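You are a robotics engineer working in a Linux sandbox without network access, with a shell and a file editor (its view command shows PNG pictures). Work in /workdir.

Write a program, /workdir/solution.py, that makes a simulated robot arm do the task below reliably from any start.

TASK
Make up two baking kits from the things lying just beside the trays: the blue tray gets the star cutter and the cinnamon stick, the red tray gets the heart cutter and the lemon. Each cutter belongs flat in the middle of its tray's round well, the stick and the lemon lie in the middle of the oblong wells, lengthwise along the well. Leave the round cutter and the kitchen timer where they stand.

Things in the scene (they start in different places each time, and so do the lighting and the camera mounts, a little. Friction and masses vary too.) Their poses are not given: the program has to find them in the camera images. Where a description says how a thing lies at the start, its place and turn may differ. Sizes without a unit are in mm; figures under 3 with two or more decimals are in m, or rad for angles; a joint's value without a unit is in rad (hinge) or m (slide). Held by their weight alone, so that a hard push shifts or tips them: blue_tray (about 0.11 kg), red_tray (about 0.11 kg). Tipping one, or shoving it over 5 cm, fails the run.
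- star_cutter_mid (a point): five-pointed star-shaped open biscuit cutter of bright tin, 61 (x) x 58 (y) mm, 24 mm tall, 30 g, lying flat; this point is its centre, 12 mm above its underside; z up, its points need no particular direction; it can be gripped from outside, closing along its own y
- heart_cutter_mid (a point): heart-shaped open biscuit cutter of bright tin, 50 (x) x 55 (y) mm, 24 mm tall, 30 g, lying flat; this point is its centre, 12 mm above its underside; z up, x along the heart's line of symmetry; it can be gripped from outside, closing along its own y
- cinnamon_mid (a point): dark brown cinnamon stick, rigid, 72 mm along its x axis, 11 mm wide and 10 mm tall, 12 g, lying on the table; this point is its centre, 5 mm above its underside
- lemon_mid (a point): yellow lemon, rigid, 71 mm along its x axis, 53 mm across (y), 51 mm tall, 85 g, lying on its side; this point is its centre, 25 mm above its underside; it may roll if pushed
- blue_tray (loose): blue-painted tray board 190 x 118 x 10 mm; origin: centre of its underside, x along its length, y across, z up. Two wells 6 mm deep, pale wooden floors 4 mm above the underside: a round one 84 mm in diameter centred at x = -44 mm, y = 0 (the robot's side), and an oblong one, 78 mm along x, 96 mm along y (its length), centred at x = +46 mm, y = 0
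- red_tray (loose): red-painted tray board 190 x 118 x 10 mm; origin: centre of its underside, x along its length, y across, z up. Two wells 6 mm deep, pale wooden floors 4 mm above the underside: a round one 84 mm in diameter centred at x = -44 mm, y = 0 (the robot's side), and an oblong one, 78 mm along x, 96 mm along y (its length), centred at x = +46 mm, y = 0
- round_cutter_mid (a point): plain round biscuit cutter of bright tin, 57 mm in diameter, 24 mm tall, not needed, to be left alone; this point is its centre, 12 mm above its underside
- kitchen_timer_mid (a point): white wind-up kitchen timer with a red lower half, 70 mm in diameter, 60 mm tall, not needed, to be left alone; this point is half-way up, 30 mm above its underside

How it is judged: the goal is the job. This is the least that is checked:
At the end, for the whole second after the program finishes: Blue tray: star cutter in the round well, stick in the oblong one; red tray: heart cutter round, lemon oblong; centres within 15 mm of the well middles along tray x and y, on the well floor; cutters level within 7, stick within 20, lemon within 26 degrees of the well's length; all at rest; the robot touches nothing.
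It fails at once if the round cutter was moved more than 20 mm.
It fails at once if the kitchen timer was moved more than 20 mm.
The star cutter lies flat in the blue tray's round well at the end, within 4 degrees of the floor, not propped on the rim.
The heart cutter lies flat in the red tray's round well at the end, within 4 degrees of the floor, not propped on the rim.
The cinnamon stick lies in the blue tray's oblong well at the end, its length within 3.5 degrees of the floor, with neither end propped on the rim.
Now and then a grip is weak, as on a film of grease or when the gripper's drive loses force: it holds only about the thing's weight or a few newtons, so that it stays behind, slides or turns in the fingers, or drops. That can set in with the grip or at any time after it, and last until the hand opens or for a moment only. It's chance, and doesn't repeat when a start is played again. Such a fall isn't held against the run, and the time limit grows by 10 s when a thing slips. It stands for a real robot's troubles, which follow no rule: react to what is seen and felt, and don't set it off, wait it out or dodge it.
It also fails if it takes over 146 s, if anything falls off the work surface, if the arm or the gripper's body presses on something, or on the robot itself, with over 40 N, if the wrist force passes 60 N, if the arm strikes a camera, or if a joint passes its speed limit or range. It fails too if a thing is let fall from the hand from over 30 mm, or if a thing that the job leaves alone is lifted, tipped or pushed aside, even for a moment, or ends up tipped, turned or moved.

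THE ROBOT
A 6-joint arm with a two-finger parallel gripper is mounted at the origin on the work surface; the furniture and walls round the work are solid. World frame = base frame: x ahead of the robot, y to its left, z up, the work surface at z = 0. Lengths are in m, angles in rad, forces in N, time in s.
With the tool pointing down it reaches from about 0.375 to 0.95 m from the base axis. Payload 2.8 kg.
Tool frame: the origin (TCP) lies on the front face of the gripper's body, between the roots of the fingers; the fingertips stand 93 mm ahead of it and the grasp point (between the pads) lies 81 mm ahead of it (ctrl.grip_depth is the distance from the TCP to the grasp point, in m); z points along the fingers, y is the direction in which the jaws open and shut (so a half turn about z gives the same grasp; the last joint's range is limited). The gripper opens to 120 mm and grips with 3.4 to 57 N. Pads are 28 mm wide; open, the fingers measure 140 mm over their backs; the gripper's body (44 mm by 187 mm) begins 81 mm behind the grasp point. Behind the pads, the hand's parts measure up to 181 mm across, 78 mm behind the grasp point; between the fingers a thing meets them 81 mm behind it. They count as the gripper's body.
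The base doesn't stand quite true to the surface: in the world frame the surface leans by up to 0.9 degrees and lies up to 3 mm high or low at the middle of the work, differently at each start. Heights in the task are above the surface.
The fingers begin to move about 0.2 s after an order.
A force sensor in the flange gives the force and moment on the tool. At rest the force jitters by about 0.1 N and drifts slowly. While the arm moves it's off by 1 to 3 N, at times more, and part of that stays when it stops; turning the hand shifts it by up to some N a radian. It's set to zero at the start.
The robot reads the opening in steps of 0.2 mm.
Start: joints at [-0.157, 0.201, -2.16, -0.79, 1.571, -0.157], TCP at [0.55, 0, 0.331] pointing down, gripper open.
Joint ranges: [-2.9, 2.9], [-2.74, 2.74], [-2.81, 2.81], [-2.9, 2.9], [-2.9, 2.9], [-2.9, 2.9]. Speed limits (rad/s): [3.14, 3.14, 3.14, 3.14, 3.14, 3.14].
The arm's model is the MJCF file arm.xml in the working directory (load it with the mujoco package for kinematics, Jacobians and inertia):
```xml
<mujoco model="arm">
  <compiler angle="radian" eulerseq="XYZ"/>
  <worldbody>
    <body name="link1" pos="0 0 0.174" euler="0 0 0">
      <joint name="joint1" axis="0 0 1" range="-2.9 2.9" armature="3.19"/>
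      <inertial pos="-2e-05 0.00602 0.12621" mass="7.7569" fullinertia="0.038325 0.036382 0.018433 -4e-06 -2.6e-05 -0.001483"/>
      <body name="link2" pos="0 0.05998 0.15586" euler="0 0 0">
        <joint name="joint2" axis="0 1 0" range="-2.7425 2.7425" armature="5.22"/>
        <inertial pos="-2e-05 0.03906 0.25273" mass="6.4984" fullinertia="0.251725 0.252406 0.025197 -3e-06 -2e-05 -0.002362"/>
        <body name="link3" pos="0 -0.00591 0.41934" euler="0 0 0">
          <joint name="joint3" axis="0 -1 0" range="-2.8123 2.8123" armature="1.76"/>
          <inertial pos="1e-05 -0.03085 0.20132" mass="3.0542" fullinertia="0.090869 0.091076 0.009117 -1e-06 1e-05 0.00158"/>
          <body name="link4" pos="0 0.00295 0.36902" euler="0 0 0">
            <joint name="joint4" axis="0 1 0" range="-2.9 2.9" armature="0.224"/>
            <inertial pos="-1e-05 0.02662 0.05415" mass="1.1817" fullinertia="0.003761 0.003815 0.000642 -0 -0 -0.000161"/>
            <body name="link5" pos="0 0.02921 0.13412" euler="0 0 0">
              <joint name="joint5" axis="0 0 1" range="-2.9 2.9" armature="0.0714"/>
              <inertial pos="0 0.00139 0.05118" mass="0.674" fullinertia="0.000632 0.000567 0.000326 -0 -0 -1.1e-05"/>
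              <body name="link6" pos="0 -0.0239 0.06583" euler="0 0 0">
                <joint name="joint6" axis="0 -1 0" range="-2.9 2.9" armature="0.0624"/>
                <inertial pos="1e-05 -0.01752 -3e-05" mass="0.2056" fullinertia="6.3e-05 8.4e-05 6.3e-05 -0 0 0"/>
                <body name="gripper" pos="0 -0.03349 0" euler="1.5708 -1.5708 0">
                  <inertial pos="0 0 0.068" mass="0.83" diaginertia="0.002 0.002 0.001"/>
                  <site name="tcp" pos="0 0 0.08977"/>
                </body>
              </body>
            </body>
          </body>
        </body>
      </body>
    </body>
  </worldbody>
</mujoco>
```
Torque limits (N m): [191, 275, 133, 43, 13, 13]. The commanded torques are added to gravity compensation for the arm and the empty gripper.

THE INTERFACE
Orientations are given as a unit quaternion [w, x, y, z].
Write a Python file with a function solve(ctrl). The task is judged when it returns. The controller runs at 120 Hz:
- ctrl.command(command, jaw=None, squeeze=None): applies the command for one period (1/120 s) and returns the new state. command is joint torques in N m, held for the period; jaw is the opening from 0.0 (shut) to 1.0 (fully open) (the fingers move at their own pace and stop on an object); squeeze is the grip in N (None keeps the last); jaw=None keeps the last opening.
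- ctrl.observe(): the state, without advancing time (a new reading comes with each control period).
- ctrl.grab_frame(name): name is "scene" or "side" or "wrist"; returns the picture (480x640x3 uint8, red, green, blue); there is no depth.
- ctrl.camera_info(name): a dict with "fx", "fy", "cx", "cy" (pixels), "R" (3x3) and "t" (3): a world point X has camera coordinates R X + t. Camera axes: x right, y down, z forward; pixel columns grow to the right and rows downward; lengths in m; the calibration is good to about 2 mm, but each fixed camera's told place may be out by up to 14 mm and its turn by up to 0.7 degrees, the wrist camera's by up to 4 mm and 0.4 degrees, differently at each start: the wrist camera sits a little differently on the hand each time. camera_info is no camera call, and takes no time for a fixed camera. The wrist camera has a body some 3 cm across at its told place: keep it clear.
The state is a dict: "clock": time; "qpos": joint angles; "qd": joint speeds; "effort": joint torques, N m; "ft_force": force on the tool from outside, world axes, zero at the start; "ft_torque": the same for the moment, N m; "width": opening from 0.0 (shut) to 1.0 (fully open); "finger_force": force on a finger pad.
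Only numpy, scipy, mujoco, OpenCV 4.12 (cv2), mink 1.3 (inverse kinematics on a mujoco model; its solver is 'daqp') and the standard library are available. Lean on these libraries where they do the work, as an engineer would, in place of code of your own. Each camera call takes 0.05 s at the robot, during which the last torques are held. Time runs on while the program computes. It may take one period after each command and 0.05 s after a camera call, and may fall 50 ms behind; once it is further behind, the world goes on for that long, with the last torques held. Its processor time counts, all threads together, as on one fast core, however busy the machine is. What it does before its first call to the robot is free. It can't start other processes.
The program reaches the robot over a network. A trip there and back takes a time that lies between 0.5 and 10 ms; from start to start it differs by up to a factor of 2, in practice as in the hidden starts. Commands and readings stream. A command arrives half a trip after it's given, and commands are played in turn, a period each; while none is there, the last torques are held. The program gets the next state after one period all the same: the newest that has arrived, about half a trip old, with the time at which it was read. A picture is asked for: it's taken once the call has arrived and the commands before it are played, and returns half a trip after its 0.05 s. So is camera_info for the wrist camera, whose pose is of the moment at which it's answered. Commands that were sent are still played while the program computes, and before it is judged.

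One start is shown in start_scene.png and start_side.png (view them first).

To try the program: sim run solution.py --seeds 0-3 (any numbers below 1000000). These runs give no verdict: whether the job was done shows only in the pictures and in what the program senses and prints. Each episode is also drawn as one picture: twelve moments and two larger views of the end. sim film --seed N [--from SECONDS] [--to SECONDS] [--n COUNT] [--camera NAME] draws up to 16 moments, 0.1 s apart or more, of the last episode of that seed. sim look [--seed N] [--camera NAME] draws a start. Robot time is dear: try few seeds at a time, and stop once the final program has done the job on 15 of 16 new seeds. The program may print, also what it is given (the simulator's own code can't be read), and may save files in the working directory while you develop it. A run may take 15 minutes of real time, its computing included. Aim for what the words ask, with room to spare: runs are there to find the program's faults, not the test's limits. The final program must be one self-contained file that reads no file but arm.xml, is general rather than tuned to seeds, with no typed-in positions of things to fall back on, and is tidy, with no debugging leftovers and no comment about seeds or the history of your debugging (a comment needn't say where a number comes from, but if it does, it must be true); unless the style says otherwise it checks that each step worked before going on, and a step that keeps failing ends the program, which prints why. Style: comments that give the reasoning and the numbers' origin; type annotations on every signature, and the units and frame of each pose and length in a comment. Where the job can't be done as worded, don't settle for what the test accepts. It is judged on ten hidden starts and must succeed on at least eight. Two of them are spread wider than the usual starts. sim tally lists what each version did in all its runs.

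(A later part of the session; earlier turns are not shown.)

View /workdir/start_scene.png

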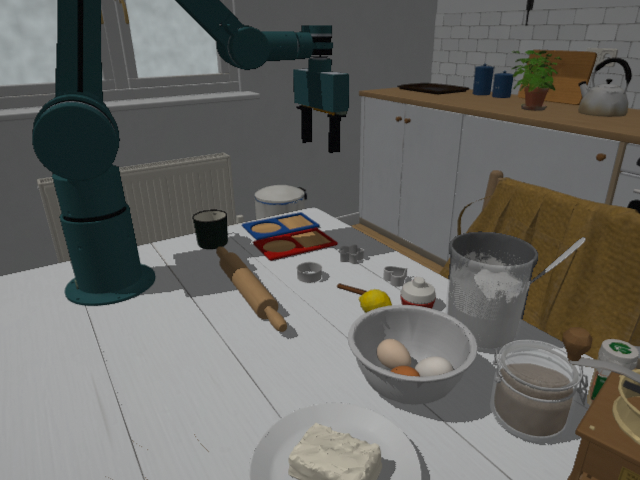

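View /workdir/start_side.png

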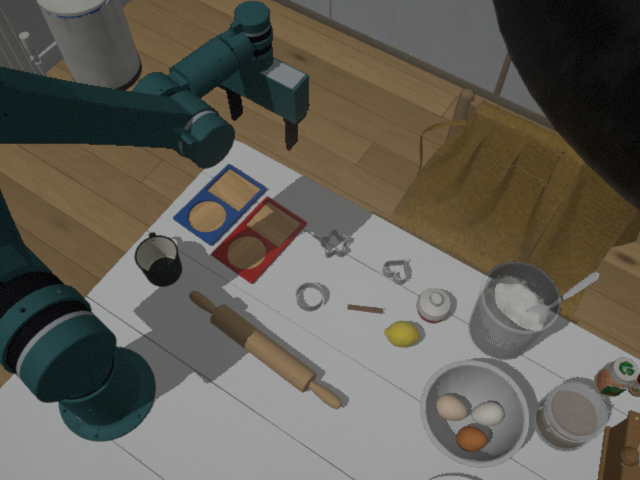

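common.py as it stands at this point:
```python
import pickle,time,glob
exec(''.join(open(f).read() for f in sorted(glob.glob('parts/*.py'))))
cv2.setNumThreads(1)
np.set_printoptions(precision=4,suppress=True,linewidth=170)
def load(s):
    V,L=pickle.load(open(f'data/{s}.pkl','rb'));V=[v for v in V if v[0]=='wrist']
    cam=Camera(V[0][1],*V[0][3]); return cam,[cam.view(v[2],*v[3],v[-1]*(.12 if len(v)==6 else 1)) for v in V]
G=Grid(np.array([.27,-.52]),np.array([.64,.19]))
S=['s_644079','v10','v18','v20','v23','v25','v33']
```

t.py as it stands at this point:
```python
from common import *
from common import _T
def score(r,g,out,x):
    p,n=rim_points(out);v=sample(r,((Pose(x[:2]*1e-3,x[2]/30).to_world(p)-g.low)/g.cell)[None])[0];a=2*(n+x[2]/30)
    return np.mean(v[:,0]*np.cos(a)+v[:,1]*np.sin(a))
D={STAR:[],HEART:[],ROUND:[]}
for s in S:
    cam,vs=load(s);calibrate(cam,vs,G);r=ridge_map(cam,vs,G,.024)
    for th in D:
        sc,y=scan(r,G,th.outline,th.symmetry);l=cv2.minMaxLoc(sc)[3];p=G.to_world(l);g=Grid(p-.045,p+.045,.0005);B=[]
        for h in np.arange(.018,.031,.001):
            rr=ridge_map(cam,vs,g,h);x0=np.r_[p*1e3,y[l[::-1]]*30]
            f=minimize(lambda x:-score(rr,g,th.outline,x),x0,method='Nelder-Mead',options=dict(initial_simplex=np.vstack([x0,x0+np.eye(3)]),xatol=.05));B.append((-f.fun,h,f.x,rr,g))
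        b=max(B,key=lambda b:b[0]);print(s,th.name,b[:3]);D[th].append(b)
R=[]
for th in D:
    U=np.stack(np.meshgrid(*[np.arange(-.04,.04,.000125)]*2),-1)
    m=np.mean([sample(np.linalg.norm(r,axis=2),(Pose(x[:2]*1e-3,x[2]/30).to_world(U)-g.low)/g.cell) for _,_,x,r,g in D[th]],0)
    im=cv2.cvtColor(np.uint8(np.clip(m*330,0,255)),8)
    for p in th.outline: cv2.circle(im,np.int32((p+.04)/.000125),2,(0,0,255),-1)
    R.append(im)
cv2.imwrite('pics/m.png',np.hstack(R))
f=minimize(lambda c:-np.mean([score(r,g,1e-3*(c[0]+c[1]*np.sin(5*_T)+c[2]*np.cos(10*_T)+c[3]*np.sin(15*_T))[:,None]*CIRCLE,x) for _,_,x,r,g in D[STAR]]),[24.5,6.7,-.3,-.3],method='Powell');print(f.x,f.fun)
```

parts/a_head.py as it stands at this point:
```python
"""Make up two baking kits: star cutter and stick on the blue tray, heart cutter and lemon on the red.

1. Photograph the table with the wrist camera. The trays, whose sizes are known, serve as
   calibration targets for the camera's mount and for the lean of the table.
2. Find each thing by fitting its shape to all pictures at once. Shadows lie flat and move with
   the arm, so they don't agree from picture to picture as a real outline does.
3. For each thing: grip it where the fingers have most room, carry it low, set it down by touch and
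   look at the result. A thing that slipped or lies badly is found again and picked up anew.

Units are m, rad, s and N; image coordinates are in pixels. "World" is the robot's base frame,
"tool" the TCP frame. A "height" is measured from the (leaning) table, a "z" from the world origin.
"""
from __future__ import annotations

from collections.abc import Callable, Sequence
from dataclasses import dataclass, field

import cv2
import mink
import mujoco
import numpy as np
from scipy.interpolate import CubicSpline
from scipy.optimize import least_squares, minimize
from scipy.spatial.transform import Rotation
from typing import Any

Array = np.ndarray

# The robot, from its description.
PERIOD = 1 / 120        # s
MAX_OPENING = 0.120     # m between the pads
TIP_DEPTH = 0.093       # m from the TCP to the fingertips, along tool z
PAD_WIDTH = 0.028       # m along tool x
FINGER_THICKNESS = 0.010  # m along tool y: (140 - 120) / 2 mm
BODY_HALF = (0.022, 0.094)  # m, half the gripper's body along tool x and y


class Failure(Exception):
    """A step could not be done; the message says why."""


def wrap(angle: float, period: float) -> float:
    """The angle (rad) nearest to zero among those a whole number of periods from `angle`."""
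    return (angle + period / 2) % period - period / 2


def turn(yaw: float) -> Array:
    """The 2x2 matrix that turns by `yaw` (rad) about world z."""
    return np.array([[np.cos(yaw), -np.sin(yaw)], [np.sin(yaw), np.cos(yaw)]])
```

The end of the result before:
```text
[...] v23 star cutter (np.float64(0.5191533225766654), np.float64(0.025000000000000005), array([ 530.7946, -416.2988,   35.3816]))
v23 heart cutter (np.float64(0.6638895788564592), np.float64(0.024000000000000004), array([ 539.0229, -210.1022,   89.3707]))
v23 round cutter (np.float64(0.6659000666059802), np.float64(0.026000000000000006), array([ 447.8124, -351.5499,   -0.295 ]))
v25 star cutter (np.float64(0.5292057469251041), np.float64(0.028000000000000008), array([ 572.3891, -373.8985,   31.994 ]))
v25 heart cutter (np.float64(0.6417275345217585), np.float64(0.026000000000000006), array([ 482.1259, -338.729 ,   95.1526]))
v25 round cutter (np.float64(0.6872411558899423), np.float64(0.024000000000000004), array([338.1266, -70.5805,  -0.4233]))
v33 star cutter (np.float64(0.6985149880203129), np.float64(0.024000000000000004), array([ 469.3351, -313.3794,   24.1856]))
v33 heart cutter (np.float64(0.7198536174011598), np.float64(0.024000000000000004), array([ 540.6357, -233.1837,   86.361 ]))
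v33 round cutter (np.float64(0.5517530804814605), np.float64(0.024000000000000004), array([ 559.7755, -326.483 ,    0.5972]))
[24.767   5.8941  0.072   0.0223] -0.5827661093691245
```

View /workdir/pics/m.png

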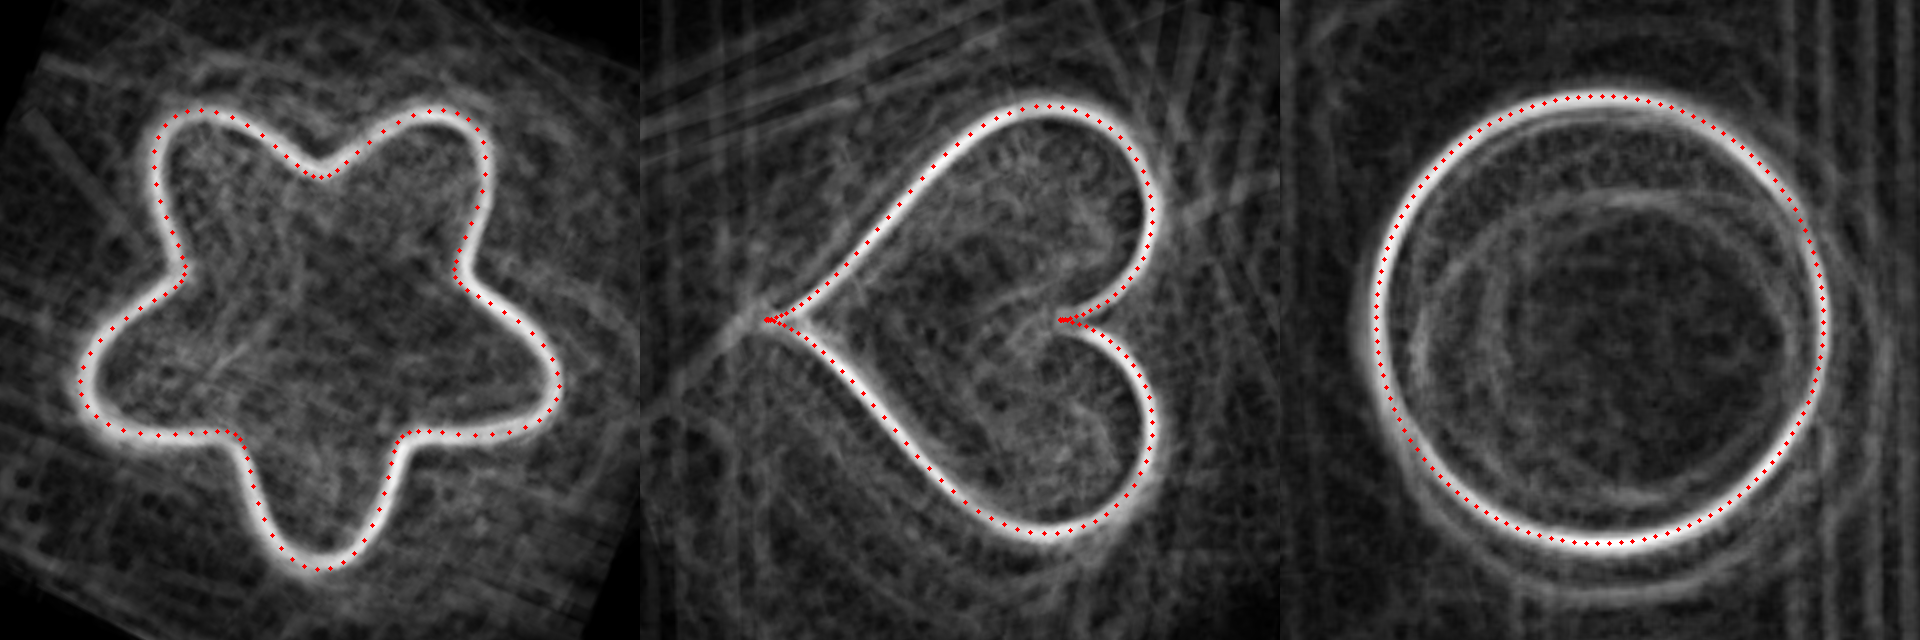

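```bash
cd /workdir; cat > parts/d_things.py <<'E'

# ---------------------------------------------------------------------------------- the things

@dataclass(frozen=True, eq=False)
class Thing:
    """A thing's shape."""

    name: str
    outline: Array   # seen from above; own frame, m
    tall: float      # m
    symmetry: float  # the least turn about z after which it looks the same, rad; 0 if round


# Sizes from the task. The cutters' curves were fitted to the middle of the rim in wrist pictures.
_T = np.linspace(0, 2 * np.pi, 120, endpoint=False)
CIRCLE = np.c_[np.cos(_T), np.sin(_T)]
SQUARE = CIRCLE / np.abs(CIRCLE).max(axis=1, keepdims=True)
STAR = Thing("star cutter", (0.0248 + 0.0059 * np.sin(5 * _T))[:, None] * CIRCLE,
             0.024, 2 * np.pi / 5)  # a point towards +y
HEART = Thing("heart cutter", 0.00167 * np.c_[
    13 * np.cos(_T) - 5 * np.cos(2 * _T) - 2 * np.cos(3 * _T) - np.cos(4 * _T) + 2.5,
    16 * np.sin(_T) ** 3], 0.024, 2 * np.pi)  # lobes towards +x
STICK = Thing("cinnamon stick", [0.036, 0.0055] * SQUARE, 0.010, np.pi)
LEMON = Thing("lemon", [0.0355, 0.0265] * CIRCLE, 0.051, np.pi)
ROUND = Thing("round cutter", 0.028 * CIRCLE, 0.024, 0.0)
TIMER = Thing("kitchen timer", 0.035 * CIRCLE, 0.060, 0.0)
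# Radius and height (m) at which the timer's shoulder, waist and knob show best in wrist pictures.
TIMER_RINGS = ((0.0295, 0.040), (0.0353, 0.032), (0.0138, 0.050))


def is_yellow(rgb: Array) -> Array:
    """The lemon has about as much green as red, and less blue than the wells' wood."""
    return (rgb[..., 1] > 2.0 * rgb[..., 2] + 4) & (rgb[..., 1] > 0.72 * rgb[..., 0])


def is_brown(rgb: Array) -> Array:
    """The stick is redder than the wells' wood, but less so than red paint."""
    return (rgb[..., 0] > 1.4 * rgb[..., 1] + 1) & ~is_red(rgb)


def find_by_colour(camera: Camera, views: list[View], grid: Grid, thing: Thing,
                   base: float) -> Pose | None:
    """The lemon or the stick (world), lying at height `base` (m): the patch of its colour and size."""
    test = is_yellow if thing is LEMON else is_brown
    share = camera.colour_map(views, test, grid, base + thing.tall / 2)
    # Smoothing closes the stick's dark groove; opening removes the brown fringe of red paint.
    mask = np.uint8(cv2.GaussianBlur(share, (0, 0), 0.0015 / grid.cell) > 0.45)
    mask = cv2.morphologyEx(mask, cv2.MORPH_OPEN, cv2.getStructuringElement(
        cv2.MORPH_ELLIPSE, [round(0.005 / grid.cell) | 1] * 2))
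    size = np.ptp(thing.outline, axis=0)
    best, least_misfit = None, 1.0
    for contour in cv2.findContours(mask, cv2.RETR_LIST, cv2.CHAIN_APPROX_NONE)[0]:
        m = cv2.moments(cv2.convexHull(contour))
        yaw = 0.5 * np.arctan2(2 * m["mu11"], m["mu20"] - m["mu02"])
        extent = np.ptp(contour[:, 0] @ turn(yaw), axis=0) * grid.cell
        misfit = np.max(np.abs(extent - size) / (0.004 + 0.15 * size))
        if misfit < least_misfit:
            middle = grid.to_world([m["m10"] / m["m00"], m["m01"] / m["m00"]])
            best, least_misfit = Pose(middle, yaw, base), misfit
    return best


def ridge_map(camera: Camera, views: list[View], grid: Grid, height: float) -> Array:
    """Thin bright lines, such as a cutter's rim, that the views agree on at `height` (m).

    Each cell holds strength (0..1) times (cos, sin) of twice the direction across the line, so
    that lines which agree add up and others cancel.
    """
    total = np.zeros((*grid.size[::-1], 2), np.float32)
    seen = np.zeros(grid.size[::-1], np.float32)
    for view in views:
        clear = camera.top_down(view, cv2.erode(view.clear, np.ones((13, 13)), borderValue=0), grid, height)
        # The logarithm gives shade the same contrast as light; blue sets tin off from wood.
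        grey = np.log(view.rgb @ np.float32([0.2, 0.3, 0.5]) + 10)
        grey = cv2.GaussianBlur(camera.top_down(view, grey, grid, height), (0, 0), 0.0005 / grid.cell)
        xx, yy, xy = (cv2.Sobel(grey, -1, *order, scale=(0.001 / grid.cell) ** 2 / 4)
                      for order in ((2, 0), (0, 2), (1, 1)))  # the Hessian, per mm^2
        cos, sin = (yy - xx) / 2, -xy
        norm = np.sqrt(cos * cos + sin * sin) + 1e-9
        # Saturating the curvature makes a faint rim count as much as a shadow's hard edge.
        weight = np.tanh(np.maximum(norm - (xx + yy) / 2, 0) / 0.06) * clear / norm
        total += cv2.merge([cos * weight, sin * weight])
        seen += clear
    return total / (seen + 0.5)[..., None]  # the 0.5 discounts cells that few views see


def match_outline(ridges: Array, grid: Grid, outline: Array) -> Array:
    """For each cell: the mean ridge strength along the outline (m, world axes) centred there."""
    closed = np.vstack([outline, outline[:1]])
    arc = np.r_[0, np.cumsum(np.linalg.norm(np.diff(closed, axis=0), axis=1))]
    even = np.linspace(0, arc[-1], 400, endpoint=False)
    points = np.c_[np.interp(even, arc, closed[:, 0]), np.interp(even, arc, closed[:, 1])]
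    along = np.roll(points, -1, axis=0) - np.roll(points, 1, axis=0)
    doubled = 2 * np.arctan2(along[:, 0], -along[:, 1])
    cells = np.round(points / grid.cell).astype(int)
    half = int(np.abs(cells).max())
    kernels = np.zeros((2, 2 * half + 1, 2 * half + 1), np.float32)
    for kernel, values in zip(kernels, (np.cos(doubled), np.sin(doubled))):
        np.add.at(kernel, (cells[:, 1] + half, cells[:, 0] + half), values / len(points))
    return sum(cv2.filter2D(channel, -1, kernel, borderType=cv2.BORDER_CONSTANT)
               for channel, kernel in zip(cv2.split(ridges), kernels))


def free_cells(grid: Grid, others: dict[Thing, Pose]) -> Array:
    """Mask of the cells over 15 mm from the known things, whose outlines could mislead."""
    mask = np.ones(grid.size[::-1], np.uint8)
    for thing, pose in others.items():
        polygon = np.int32((pose.to_world(thing.outline) - grid.low) / grid.cell)
        cv2.fillPoly(mask, [polygon], 0)
        cv2.polylines(mask, [polygon], True, 0, round(0.030 / grid.cell))
    return mask


def find_cutter(camera: Camera, views: list[View], grid: Grid, thing: Thing,
                bases: Sequence[float], others: dict[Thing, Pose]) -> Pose | None:
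    """A cutter's pose (world) from its top rim, trying each of the heights `bases` (m) under it."""
    free = free_cells(grid, others)
    # In recorded pictures a true rim scored over 0.35 and clutter under 0.3.
    best, best_score = None, 0.30
    for base in bases:
        ridges = ridge_map(camera, views, grid, base + thing.tall)
        for yaw in np.arange(0.0, thing.symmetry + 0.01, 0.07):  # at most 1 mm off at the rim
            scores = match_outline(ridges, grid, thing.outline @ turn(yaw).T)
            _, score, _, cell = cv2.minMaxLoc(scores, free)
            if score > best_score:
                best, best_score = Pose(grid.to_world(cell), yaw, base), score
    print('   score', thing.name, round(best_score, 2), best)  #DBG
    return best


def find_timer(camera: Camera, views: list[View], grid: Grid, others: dict[Thing, Pose]) -> Pose | None:
    """The timer's pose (world): the place where its three rings stand above one another."""
    scores = np.mean([match_outline(ridge_map(camera, views, grid, height), grid, radius * CIRCLE)
                      for radius, height in TIMER_RINGS], axis=0)
    _, score, _, cell = cv2.minMaxLoc(scores, free_cells(grid, others))
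    print('   timer', round(score, 2), grid.to_world(cell), cv2.minMaxLoc(cv2.circle(scores, cell, 20, 0, -1), free_cells(grid, others))[1])  #DBG
    return Pose(grid.to_world(cell), 0.0) if score > 0.12 else None

E
cat > parts/e_plan.py <<'E'

# ------------------------------------------------------------------------------------ planning

# The clear stretch of table that is searched (world, m): out to its far and left edges, and short
# of the kitchen clutter on the other two sides.
WORK_AREA = Grid(np.array([0.27, -0.50]), np.array([0.635, 0.18]))


@dataclass(frozen=True)
class Grip:
    """A way to hold a thing."""

    hand: Pose       # between the pads, and the direction of tool x; the thing's frame, m and rad
    width: float     # m between the pads
    drawback: float = 0.0  # m of finger room that it takes to make this grip worth choosing


@dataclass(frozen=True, eq=False)
class Job:
    """Where a thing belongs and how to handle it."""

    thing: Thing
    tray: str
    well: Array         # the well's middle; tray frame, m
    slack: float        # m it may lie from there: well inside the task's 15 mm, and clear of the rim
    yaw_slack: float | None  # rad it may lie from the well's length; None if any turn will do
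    tip_height: float   # m from its underside up to the fingertips
    squeeze: float      # N
    grips: tuple[Grip, ...]


# The stick comes first, as gripping it measures the table's z by touch. The other things are held
# high enough for the fingertips to stay above the wells' 6 mm rims. The star is held between a
# point and the two opposite; the heart between its centre of mass and the widest part of its lobes.
JOBS = (
    Job(STICK, "blue", OBLONG_WELL, 0.008, np.radians(10), 0.0015, 15.0,
        tuple(Grip(Pose(np.array([x, 0.0]), 0.0), 0.011, abs(x) / 5) for x in (0, -0.01, 0.01, -0.02, 0.02))),
    Job(STAR, "blue", ROUND_WELL, 0.007, None, 0.009, 15.0,
        tuple(Grip(Pose(turn(yaw) @ [0.0, 0.0026], yaw), 0.058) for yaw in np.arange(5) * STAR.symmetry)),
    Job(HEART, "red", ROUND_WELL, 0.007, None, 0.009, 15.0,
        (Grip(Pose(np.array([0.006, 0.0]), 0.0), 0.055), Grip(Pose(np.zeros(2), np.pi / 2), 0.051, 0.005))),
    Job(LEMON, "red", OBLONG_WELL, 0.010, np.radians(16), 0.011, 20.0,
        tuple(Grip(Pose(np.zeros(2), yaw), 0.054, abs(yaw) / 80) for yaw in (0, -0.25, 0.25))),
)


@dataclass
class Grasp:
    """A grip applied to a thing where it lies."""

    hand: Pose      # world; its base is the fingertips' height (m)
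    width: float    # m expected between the closed pads
    opening: float  # m between the pads on the way down
    ground: float   # height of the table or tray under the fingers, m
    room: float     # m of error the fingers can bear before they meet something


def box_distance(points: Array, half: Sequence[float] | Array) -> Array:
    """Distance (m) of points (n, 2) from a rectangle about the origin; negative inside it."""
    beyond = np.abs(points) - half
    return np.linalg.norm(np.maximum(beyond, 0), axis=1) + np.minimum(beyond.max(axis=1), 0)


def ground_heights(points: Array, trays: dict[str, Pose]) -> Array:
    """Height (m) of the table, tray or well floor under each world point (n, 2; m)."""
    heights = np.zeros(len(points))
    for tray in trays.values():
        local = tray.to_local(points)
        heights[box_distance(local, TRAY_HALF) < 0] = TRAY_TOP
        heights[box_distance(local - OBLONG_WELL, OBLONG_WELL_HALF) < 0] = WELL_FLOOR
        heights[np.linalg.norm(local - ROUND_WELL, axis=1) < ROUND_WELL_RADIUS] = WELL_FLOOR
    return heights


def outward_yaw(xy: Array) -> float:
    """The hand's yaw (rad) at world `xy` (m) that points the wrist camera away from the arm."""
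    return float(np.arctan2(xy[1], xy[0]))


def plan_grasp(job: Job, pose: Pose, others: dict[Thing, Pose], trays: dict[str, Pose]) -> Grasp | None:
    """The grasp of a thing at `pose` (world) that leaves most room for error; None if none is free."""
    best, best_merit = None, -np.inf
    finger_half = np.array([PAD_WIDTH, FINGER_THICKNESS]) / 2
    neighbours = np.vstack([p.to_world(t.outline) for t, p in others.items()])
    for grip in job.grips:
        xy = pose.to_world(grip.hand.xy)
        hand = Pose(xy, outward_yaw(xy) + wrap(pose.yaw + grip.hand.yaw - outward_yaw(xy), np.pi))
        # Tall jars stand to the right of the work area; the gripper's body should keep off that side.
        overhang = max(0.0, WORK_AREA.low[1] + 0.02 - hand.to_world(SQUARE * BODY_HALF)[:, 1].min())
        for gap in (0.009, 0.007, 0.005, 0.004, 0.003, 0.002):  # m from each pad to the thing
            fingers = [np.array([0.0, side * (grip.width / 2 + gap + finger_half[1])]) for side in (-1, 1)]
            room = min(gap, *(box_distance(hand.to_local(neighbours) - f, finger_half).min() for f in fingers))
            soles = np.vstack([f + SQUARE * (finger_half + min(gap, 0.004)) for f in fingers])
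            ground = ground_heights(hand.to_world(soles), trays).max()
            height = max(pose.base + job.tip_height, ground + min(job.tip_height, 0.003))
            lost_depth = height - pose.base - job.tip_height
            merit = room - grip.drawback - 0.8 * lost_depth - 0.3 * overhang
            if room > 0.0015 and height < pose.base + job.thing.tall - 0.002 and merit > best_merit:
                best = Grasp(Pose(xy, hand.yaw, height), grip.width, grip.width + 2 * gap, ground, room)
                best_merit = merit
    return best


def plan_carry(start: Array, goal: Array, others: dict[Thing, Pose]) -> tuple[list[Array], float]:
    """Waypoints (world x, y; m) and the height (m) for a carried thing's underside.

    A short way round other things beats a way over them: the load can stay low, and would fall on
    nothing. Anything it does pass over is cleared by the 36 mm that a load can droop in the fingers.
    """
    vias = np.stack(np.meshgrid(np.linspace(0.40, 0.56, 5), np.linspace(start[1], goal[1], 5)), axis=-1)
    options = []
    for route in [[goal]] + [[via, goal] for via in vias.reshape(-1, 2)]:
        points = np.vstack([np.linspace(a, b, 40) for a, b in zip([start] + route, route)])
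        cost = np.linalg.norm(np.diff(points, axis=0), axis=1).sum() + 0.08 * len(route)  # m
        height = TRAY_TOP + 0.018
        for thing, pose in others.items():
            distance = np.linalg.norm(points[:, None] - pose.to_world(thing.outline[::3]), axis=2).min()
            if distance < 0.048:  # load and fingers reach 42 mm from the hand's axis
                height = max(height, pose.base + thing.tall + 0.036)
                cost += (0.1 + 5 * (0.048 - distance)) * (2 if thing in (ROUND, TIMER) else 1)
        options.append((cost, route, height))
    return min(options, key=lambda option: option[0])[1:]

E
cat > parts/f_task.py <<'E'

# ------------------------------------------------------------------------------------ the work

# Hand poses (world x, y in m; yaw in rad) whose pictures cover the work area several times over.
# The two turned ones let the calibration tell an error of the mount from a shift of the trays.
SURVEY = ((0.53, 0.04, 0.0), (0.47, -0.03, 1.4), (0.41, 0.04, 0.0), (0.47, 0.0, -1.4),
          (0.39, -0.11, 0.0), (0.36, -0.22, 0.0), (0.35, -0.33, 0.0), (0.35, -0.44, 0.0),
          (0.46, -0.43, 0.0), (0.54, -0.40, 0.0), (0.52, -0.30, 0.0), (0.52, -0.20, 0.0),
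          (0.53, -0.09, 0.0))
SURVEY_Z = 0.18         # m, fingertips: the gripper's body then passes over the jars
TRAVEL_HEIGHT = 0.11    # m, fingertips: well above the timer, the tallest thing in the work area
ATTEMPTS = 5            # per thing
TIME_LIMIT = 146.0      # s, from the task, which adds SLIP_ALLOWANCE for each slip
SLIP_ALLOWANCE = 10.0   # s
ATTEMPT_TIME = 15.0     # s to look at, move and check one thing


class KitMaker:
    """Does the job, and keeps track of where everything was last seen."""

    def __init__(self, ctrl: Any) -> None:
        self.ctrl = ctrl
        self.arm = Arm(ctrl)
        self.camera = Camera(ctrl.camera_info("wrist"), *self.arm.tool_pose())
        self.trays: dict[str, Pose] = {}   # world
        self.poses: dict[Thing, Pose] = {}  # world
        self.touch_offset = 0.0  # m by which the table was felt higher than it was seen
        self.deadline = TIME_LIMIT

    def report(self, text: str) -> None:
        """Print a line with the robot's time."""
        print(f"{self.arm.state['clock']:5.1f} s  {text}")

    def others(self, thing: Thing) -> dict[Thing, Pose]:
        """The poses (world) of all known things but this one."""
        return {other: pose for other, pose in self.poses.items() if other is not thing}

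    def z_at(self, xy: Array, height: float) -> float:
        """World z (m) of the point `height` (m) above the table at world `xy` (m)."""
        return self.camera.table_z(xy) + self.touch_offset + height

    def rise(self) -> None:
        """Lift the empty hand straight up to the height at which it can travel."""
        z = self.z_at(self.arm.tip[:2], TRAVEL_HEIGHT)
        if self.arm.tip[2] < z - 0.01:
            self.arm.move_z(z)

    def photograph(self) -> View:
        """Come to rest and take a wrist picture. The arm is left parked."""
        self.arm.hold(0.1)
        self.arm.wait_for_jaws()
        self.arm.park()
        return self.camera.view(self.ctrl.grab_frame("wrist"), *self.arm.tool_pose(), self.arm.opening)

    def locate(self, thing: Thing, views: list[View], grid: Grid, bases: Sequence[float]) -> bool:
        """Look for a thing in the views, its underside at about the heights `bases` (m), and note
        its pose. False if it isn't there."""
        if thing in (LEMON, STICK):
            pose = find_by_colour(self.camera, views, grid, thing, float(np.mean(bases)))
        elif thing is TIMER:
            pose = find_timer(self.camera, views, grid, self.others(thing))
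        else:
            pose = find_cutter(self.camera, views, grid, thing, bases, self.others(thing))
        if pose is None:
            return False
        # What lies under a thing tells its height better than the pictures do. The lemon rests on
        # its middle; a thing that straddles a step is propped about half-way up it.
        ground = ground_heights(pose.to_world(thing.outline * (0.3 if thing is LEMON else 1.0)), self.trays)
        pose.base = float(ground.max() + np.median(ground)) / 2
        self.poses[thing] = pose
        return True

    def survey(self, things: Sequence[Thing], bases: Sequence[float]) -> None:
        """Photograph the whole work area, calibrate, and find the trays and the given things,
        whose undersides lie at about the heights `bases` (m)."""
        self.rise()
        self.arm.order_jaws(0.0)  # shut fingers hide least
        views = []
        for x, y, yaw in SURVEY:
            self.arm.move([x, y, SURVEY_Z], yaw)
            views.append(self.photograph())
        self.trays = calibrate(self.camera, views, WORK_AREA)
        print('   cal', self.camera.dbg[:2], (self.camera.dbg[2][:9] * 1e3).round(1), self.trays)  #DBG
        for thing in things:
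            if not self.locate(thing, views, WORK_AREA, bases):
                raise Failure(f"can't find the {thing.name}")

    def look_again(self, thing: Thing, reach: float = 0.06) -> None:
        """Update a thing's pose from two close pictures of the table within `reach` (m) of where it
        should be; if it isn't there, from a new survey."""
        expected = self.poses[thing]
        self.rise()
        views = []
        # In the tool's x and world's z: the thing 50 mm ahead of the fingers, which then don't hide
        # it, and 30 mm to either side of the lens, which sits 23 mm to the left.
        spots = [expected.xy - turn(self.arm.yaw) @ [0.05, 0.023 + side] for side in (-0.03, 0.03)]
        for xy in sorted(spots, key=lambda spot: np.linalg.norm(spot - self.arm.tip[:2])):
            xy = xy * max(1.0, MIN_REACH / np.linalg.norm(xy))
            self.arm.move([*xy, self.z_at(xy, TRAVEL_HEIGHT)])
            views.append(self.photograph())
        bases = expected.base + np.array([-0.004, 0.0, 0.004])
        if not self.locate(thing, views, Grid(expected.xy - reach, expected.xy + reach, 0.0007), bases):
            self.report(f"the {thing.name} isn't where it should be; searching")
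            self.survey([thing], (0.0, WELL_FLOOR, TRAY_TOP - 0.002))
        print('   look', thing.name, self.poses[thing], ((self.poses[thing].xy - expected.xy) * 1e3).round(1))  #DBG

    def pick(self, job: Job, grasp: Grasp) -> bool:
        """Close the fingers on a thing. If that fails they are left open, and False is returned."""
        arm, xy = self.arm, grasp.hand.xy
        arm.squeeze = job.squeeze
        arm.order_jaws(grasp.opening)
        arm.move([*xy, self.z_at(xy, TIMER.tall + 0.02)], grasp.hand.yaw)
        arm.wait_for_jaws()
        by_touch = job.thing is STICK  # too flat to trust the camera's 3 mm in height
        # 6 N is above the sensor's error on the move; creeping, it is steady enough for 2 N.
        blocked = arm.descend(self.z_at(xy, grasp.hand.base + 0.005 * by_touch), 0.07, 6.0)
        if by_touch and not blocked:
            if arm.descend(self.z_at(xy, grasp.ground - 0.007), 0.007, 2.0) and grasp.ground == 0.0:
                self.touch_offset = arm.tip[2] - self.camera.table_z(xy)
            print('   touch', self.touch_offset)  #DBG
            arm.move_z(arm.tip[2] + job.tip_height)
        if blocked:
            self.report(f"the fingers met something on the way down to the {job.thing.name}")
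            return False
        arm.order_jaws(0.0)
        arm.wait_for_jaws()
        print('   grip', grasp, arm.opening, arm.state['finger_force'])  #DBG
        if abs(arm.opening - grasp.width) < 0.004 + 0.15 * grasp.width:
            return True
        self.report(f"the fingers closed to {arm.opening * 1000:.0f} mm, which isn't the {job.thing.name}")
        self.release(max(grasp.opening, arm.opening + 0.004))
        return False

    def release(self, opening: float) -> None:
        """Open the fingers to `opening` (m) and wait for them."""
        self.arm.order_jaws(opening)
        self.arm.wait_for_jaws()

    def deliver(self, job: Job) -> None:
        """Carry the held thing to its well and set it down. Note where it should now be, which is
        under the hand if it is lost on the way."""
        arm, pose, tray = self.arm, self.poses[job.thing], self.trays[job.tray]
        held_at = Pose(arm.tip[:2], arm.yaw).to_local(pose.xy)  # m, from the hand
        held_turn = wrap(pose.yaw - arm.yaw, np.pi)
        hang = max(arm.tip[2] - self.z_at(pose.xy, pose.base), job.tip_height)  # m below the tips
        width = arm.opening

        def lost() -> bool:
            return arm.opening < 0.5 * width

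        well = tray.to_world(job.well)
        if job.yaw_slack is None:  # turn no further than keeps the camera away from the arm
            yaw = outward_yaw(well) + np.clip(arm.yaw - outward_yaw(well), -np.pi / 2, np.pi / 2)
        else:
            yaw = tray.yaw - held_turn + np.copysign(np.pi / 2, arm.yaw - tray.yaw)
        goal = well - turn(yaw) @ held_at
        route, height = plan_carry(arm.tip[:2], goal, self.others(job.thing))
        print('   route', route, height, yaw)  #DBG
        legs = np.linalg.norm(np.diff([arm.tip[:2], *route], axis=0), axis=1) + 1e-6
        yaws = arm.yaw + (yaw - arm.yaw) * np.cumsum(legs) / legs.sum()
        # A dropped lemon rolls on at the hand's speed, and the table's edge is near.
        speed = 0.09 if job.thing is LEMON else 0.16
        arm.move_z(self.z_at(pose.xy, height + hang), 0.08, lost)
        for xy, leg_yaw in zip(route, yaws):
            if not lost():
                arm.move([*xy, self.z_at(xy, height + hang)], leg_yaw, speed, lost)
        if not lost():
            self.set_down(self.z_at(well, WELL_FLOOR + hang))
        self.poses[job.thing] = Pose(Pose(arm.tip[:2], arm.yaw).to_world(held_at), arm.yaw + held_turn, WELL_FLOOR)
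        if lost():
            self.report(f"the {job.thing.name} slipped out of the fingers")
            self.deadline += SLIP_ALLOWANCE
            arm.hold(0.3)
            self.look_again(job.thing, reach=0.11)
        else:
            self.release(max(width, arm.opening) + 0.012)
            arm.move_z(arm.tip[2] + 0.02, 0.05)  # gently, while the pads are beside the thing
            self.look_again(job.thing)

    def set_down(self, z: float) -> None:
        """Lower the load until it stands on the floor expected with the fingertips at world `z` (m)."""
        arm = self.arm
        if not arm.descend(z + 0.005, 0.05, 5.0):
            arm.descend(z - 0.004, 0.008, 2.0)
        print('   down', round((arm.tip[2] - z) * 1e3, 1), arm.opening, arm.state['finger_force'])  #DBG
        if arm.tip[2] > z + 0.004:
            # An early touch: it has slid or turned in the fingers. Held lightly, it is pushed level.
            self.report("the load touched down early; levelling it")
            arm.squeeze = 3.4
            arm.hold(0.3)
            arm.descend(z, 0.015, 6.0)

    def fault(self, job: Job) -> str | None:
        """What is wrong with where a thing was last seen, or None if it lies as it should."""
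        pose, tray = self.poses[job.thing], self.trays[job.tray]
        miss = np.linalg.norm(tray.to_local(pose.xy) - job.well)
        skew = abs(wrap(pose.yaw - tray.yaw - np.pi / 2, np.pi))
        if miss > job.slack:
            return f"{miss * 1000:.0f} mm from the middle of its well"
        if job.yaw_slack is not None and skew > job.yaw_slack:
            return f"{np.degrees(skew):.0f} degrees askew"
        return None

    def grasp_for(self, job: Job) -> Grasp | None:
        """The best grasp of a thing where it was last seen."""
        return plan_grasp(job, self.poses[job.thing], self.others(job.thing), self.trays)

    def attempt(self, job: Job, grasp: Grasp) -> None:
        """Go to a planned grasp, plan it afresh from close by, and move the thing to its well."""
        self.rise()
        self.arm.order_jaws(grasp.opening)
        self.look_again(job.thing, grasp.hand.yaw)
        fresh = self.grasp_for(job)
        if self.fault(job) and fresh is not None and self.pick(job, fresh):
            self.deliver(job)
        self.report(f"the {job.thing.name} lies {self.fault(job) or 'in its well'}")
        p, t = self.poses[job.thing], self.trays[job.tray]; print('   RESULT', job.thing.name, ((t.to_local(p.xy) - job.well) * 1e3).round(1), round(np.degrees(wrap(p.yaw - t.yaw - np.pi / 2, np.pi))))  #DBG

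    def work_off(self, attempts: dict[Job, int]) -> None:
        """Move things until all were last seen in their wells, counting the tries in `attempts`."""
        while open_jobs := [job for job in JOBS if self.fault(job)]:
            grasps = {job: grasp for job in open_jobs if (grasp := self.grasp_for(job))}
            if not grasps:
                raise Failure(f"there is no room for the fingers round the {open_jobs[0].thing.name}")
            # In the order given, but a tight spot waits: moving the others may clear it.
            job = max(grasps, key=lambda job: min(grasps[job].room, 0.005))
            if attempts[job] == ATTEMPTS:
                raise Failure(f"after {ATTEMPTS} tries the {job.thing.name} lies {self.fault(job)}")
            if self.arm.state["clock"] > self.deadline - ATTEMPT_TIME:
                raise Failure(f"time is up, and the {job.thing.name} lies {self.fault(job)}")
            attempts[job] += 1
            self.attempt(job, grasps[job])

    def run(self) -> None:
        """Find everything, fill the trays, and make sure that nothing has moved since."""
        # The easiest first, since each find is ruled out for the following ones.
        self.survey((LEMON, STICK, STAR, ROUND, TIMER, HEART), (0.0,))
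        attempts = dict.fromkeys(JOBS, 0)
        self.work_off(attempts)
        self.report("both kits are made up")


def solve(ctrl: Any) -> None:
    """Make up the two kits, or print why that couldn't be done."""
    cv2.setNumThreads(1)  # all threads' time is charged, so more of them gain nothing
    maker = KitMaker(ctrl)
    try:
        maker.run()
    except Failure as failure:
        maker.report(f"giving up: {failure}")
    maker.arm.park()
E
python3 - <<'E'
def ed(f,*prs):
    s=open(f).read()
    for a,b in prs:
        assert a in s,a
        s=s.replace(a,b)
    open(f,'w').write(s)
ed('parts/f_task.py',
("thing: Thing, reach: float = 0.06)","thing: Thing, yaw: float, reach: float = 0.06)"),
('''from two close pictures of the table within `reach` (m) of where it
        should be; if it isn't there, from a new survey."""''','''from two close pictures, taken with the hand at `yaw` (rad). If it
        isn't within `reach` (m) of where it should be, search the whole work area."""'''),
("turn(self.arm.yaw) @ [0.05","turn(yaw) @ [0.05"),
("self.z_at(xy, TRAVEL_HEIGHT)])","self.z_at(xy, TRAVEL_HEIGHT)], yaw)"),
("look_again(job.thing, reach=0.11)","look_again(job.thing, arm.yaw, reach=0.11)"),("look_again(job.thing)\n","look_again(job.thing, arm.yaw)\n"),
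("In the tool's x and world's z: the thing 50 mm ahead of the fingers, which then don't hide","Seen from above, the thing is 50 mm ahead of the fingers, which then don't hide"))
ed('parts/a_head.py',("least_squares, minimize","least_squares"),("dataclass, field\n","dataclass\nfrom typing import Any\n"),("Rotation\nfrom typing import Any","Rotation"),("MAX_OPENING = ","MIN_REACH = 0.375       # m from the base axis, tool pointing down\nMAX_OPENING = "))
E
cat > t.py <<'E'
from common import *
class C:
    def observe(s): return dict(qpos=np.array([-0.157,0.201,-2.16,-0.79,1.571,-0.157]))
a=Arm(C())
for z in (0,.03,.11,.18):
    q=a.q
    for r in np.arange(.5,.2,-.005):
        try: q=a.joints_for(np.array([r,0,z]),0,q)
        except Failure: print(z,r,q);break
for s in S:
    k=KitMaker.__new__(KitMaker);k.camera,vs=load(s);k.poses={};k.trays=calibrate(k.camera,vs,WORK_AREA);print(s)
    for th in (LEMON, STICK, STAR, ROUND, TIMER, HEART):
        t=time.process_time();ok=k.locate(th,vs,WORK_AREA,(0.,))
        if th in (LEMON,STICK,HEART): print(th.name,k.poses.get(th),round(time.process_time()-t,2))
    print([k.grasp_for(j).room for j in JOBS if j.thing in k.poses])
E
OMP_NUM_THREADS=1 python3 t.py
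```

```text
0 0.31499999999999984 [-0.2728  1.2205 -2.8064 -2.4561  1.5708 -0.2728]
0.03 0.33499999999999985 [-0.2564  0.9599 -2.8022 -2.1913  1.5708 -0.2564]
0.11 0.34499999999999986 [-0.2489  0.3834 -2.8059 -1.6185  1.5708 -0.2489]
0.18 0.31499999999999984 [-0.2728 -0.1676 -2.8053 -1.067   1.5708 -0.2728]
s_644079
lemon None 0.05
cinnamon stick None 0.05
   score star cutter 0.42 Pose(xy=array([ 0.503, -0.292]), yaw=np.float64(1.05), base=0.0)
   score round cutter 0.51 Pose(xy=array([ 0.449, -0.442]), yaw=np.float64(0.0), base=0.0)
   timer 0.3 [ 0.363 -0.356] 0.14587357640266418
   score heart cutter 0.59 Pose(xy=array([ 0.404, -0.268]), yaw=np.float64(2.1700000000000004), base=0.0)
heart cutter Pose(xy=array([ 0.404, -0.268]), yaw=np.float64(2.1700000000000004), base=0.0) 2.35
[0.009, 0.009]
v10
lemon Pose(xy=array([ 0.5756, -0.2081]), yaw=np.float64(-1.1230321705596955), base=0.0) 0.06
cinnamon stick Pose(xy=array([ 0.543 , -0.3847]), yaw=np.float64(-0.5917787242300339), base=0.0) 0.05
   score star cutter 0.41 Pose(xy=array([ 0.374, -0.213]), yaw=np.float64(1.12), base=0.0)
   score round cutter 0.53 Pose(xy=array([ 0.483, -0.201]), yaw=np.float64(0.0), base=0.0)
   timer 0.42 [ 0.451 -0.345] 0.14826326072216034
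   score heart cutter 0.56 Pose(xy=array([ 0.363, -0.301]), yaw=np.float64(3.5700000000000003), base=0.0)
heart cutter Pose(xy=array([ 0.363, -0.301]), yaw=np.float64(3.5700000000000003), base=0.0) 2.49
[0.009, 0.009, 0.009, 0.009]
v18
lemon Pose(xy=array([ 0.3948, -0.2298]), yaw=np.float64(0.6544464991818385), base=0.0) 0.05
cinnamon stick Pose(xy=array([ 0.4794, -0.3569]), yaw=np.float64(-0.8406032696487304), base=0.0) 0.05
   score star cutter 0.32 Pose(xy=array([ 0.424, -0.408]), yaw=np.float64(0.7000000000000001), base=0.0)
   score round cutter 0.51 Pose(xy=array([ 0.483, -0.194]), yaw=np.float64(0.0), base=0.0)
   timer 0.36 [ 0.582 -0.204] 0.14439646899700165
   score heart cutter 0.33 Pose(xy=array([ 0.551, -0.416]), yaw=np.float64(5.11), base=0.0)
heart cutter Pose(xy=array([ 0.551, -0.416]), yaw=np.float64(5.11), base=0.0) 2.52
[0.009, 0.009, 0.009, 0.009]
v20
lemon None 0.04
cinnamon stick None 0.05
   score star cutter 0.61 Pose(xy=array([ 0.534, -0.238]), yaw=np.float64(1.1900000000000002), base=0.0)
   score round cutter 0.68 Pose(xy=array([ 0.458, -0.346]), yaw=np.float64(0.0), base=0.0)
   timer 0.35 [ 0.56  -0.347] 0.10850066691637039
   score heart cutter 0.36 Pose(xy=array([ 0.362, -0.424]), yaw=np.float64(5.040000000000001), base=0.0)
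heart cutter Pose(xy=array([ 0.362, -0.424]), yaw=np.float64(5.040000000000001), base=0.0) 2.43
[0.009, 0.009]
v23
lemon Pose(xy=array([ 0.4468, -0.2352]), yaw=np.float64(0.7662401847289341), base=0.0) 0.05
cinnamon stick Pose(xy=array([ 0.3805, -0.2238]), yaw=np.float64(-1.3979412566171696), base=0.0) 0.05
   score star cutter 0.53 Pose(xy=array([ 0.531, -0.417]), yaw=np.float64(1.1900000000000002), base=0.0)
   score round cutter 0.58 Pose(xy=array([ 0.447, -0.352]), yaw=np.float64(0.0), base=0.0)
   timer 0.23 [ 0.333 -0.297] 0.1111007109284401
   score heart cutter 0.6 Pose(xy=array([ 0.539, -0.21 ]), yaw=np.float64(3.0100000000000002), base=0.0)
heart cutter Pose(xy=array([ 0.539, -0.21 ]), yaw=np.float64(3.0100000000000002), base=0.0) 2.43
[0.009, 0.009, 0.009, 0.009]
v25
lemon Pose(xy=array([ 0.3234, -0.304 ]), yaw=np.float64(-0.6209731257423426), base=0.0) 0.05
cinnamon stick Pose(xy=array([ 0.5071, -0.2631]), yaw=np.float64(0.28341827978299977), base=0.0) 0.05
   score star cutter 0.55 Pose(xy=array([ 0.572, -0.375]), yaw=np.float64(1.05), base=0.0)
   score round cutter 0.62 Pose(xy=array([ 0.338, -0.071]), yaw=np.float64(0.0), base=0.0)
   timer 0.31 [ 0.456 -0.447] 0.12699492275714874
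   score heart cutter 0.54 Pose(xy=array([ 0.482, -0.339]), yaw=np.float64(3.1500000000000004), base=0.0)
heart cutter Pose(xy=array([ 0.482, -0.339]), yaw=np.float64(3.1500000000000004), base=0.0) 2.38
[0.009, 0.009, 0.009, 0.009]
v33
lemon Pose(xy=array([ 0.482 , -0.4302]), yaw=np.float64(-0.9267458065984384), base=0.0) 0.05
cinnamon stick Pose(xy=array([ 0.4032, -0.3249]), yaw=np.float64(-1.1618006326268686), base=0.0) 0.05
   score star cutter 0.65 Pose(xy=array([ 0.469, -0.313]), yaw=np.float64(0.8400000000000001), base=0.0)
   score round cutter 0.5 Pose(xy=array([ 0.56 , -0.326]), yaw=np.float64(0.0), base=0.0)
   timer 0.43 [ 0.425 -0.221] 0.12231242656707764
   score heart cutter 0.66 Pose(xy=array([ 0.541, -0.233]), yaw=np.float64(2.87), base=0.0)
heart cutter Pose(xy=array([ 0.541, -0.233]), yaw=np.float64(2.87), base=0.0) 2.42
[0.009, 0.009, 0.009, 0.009]
```

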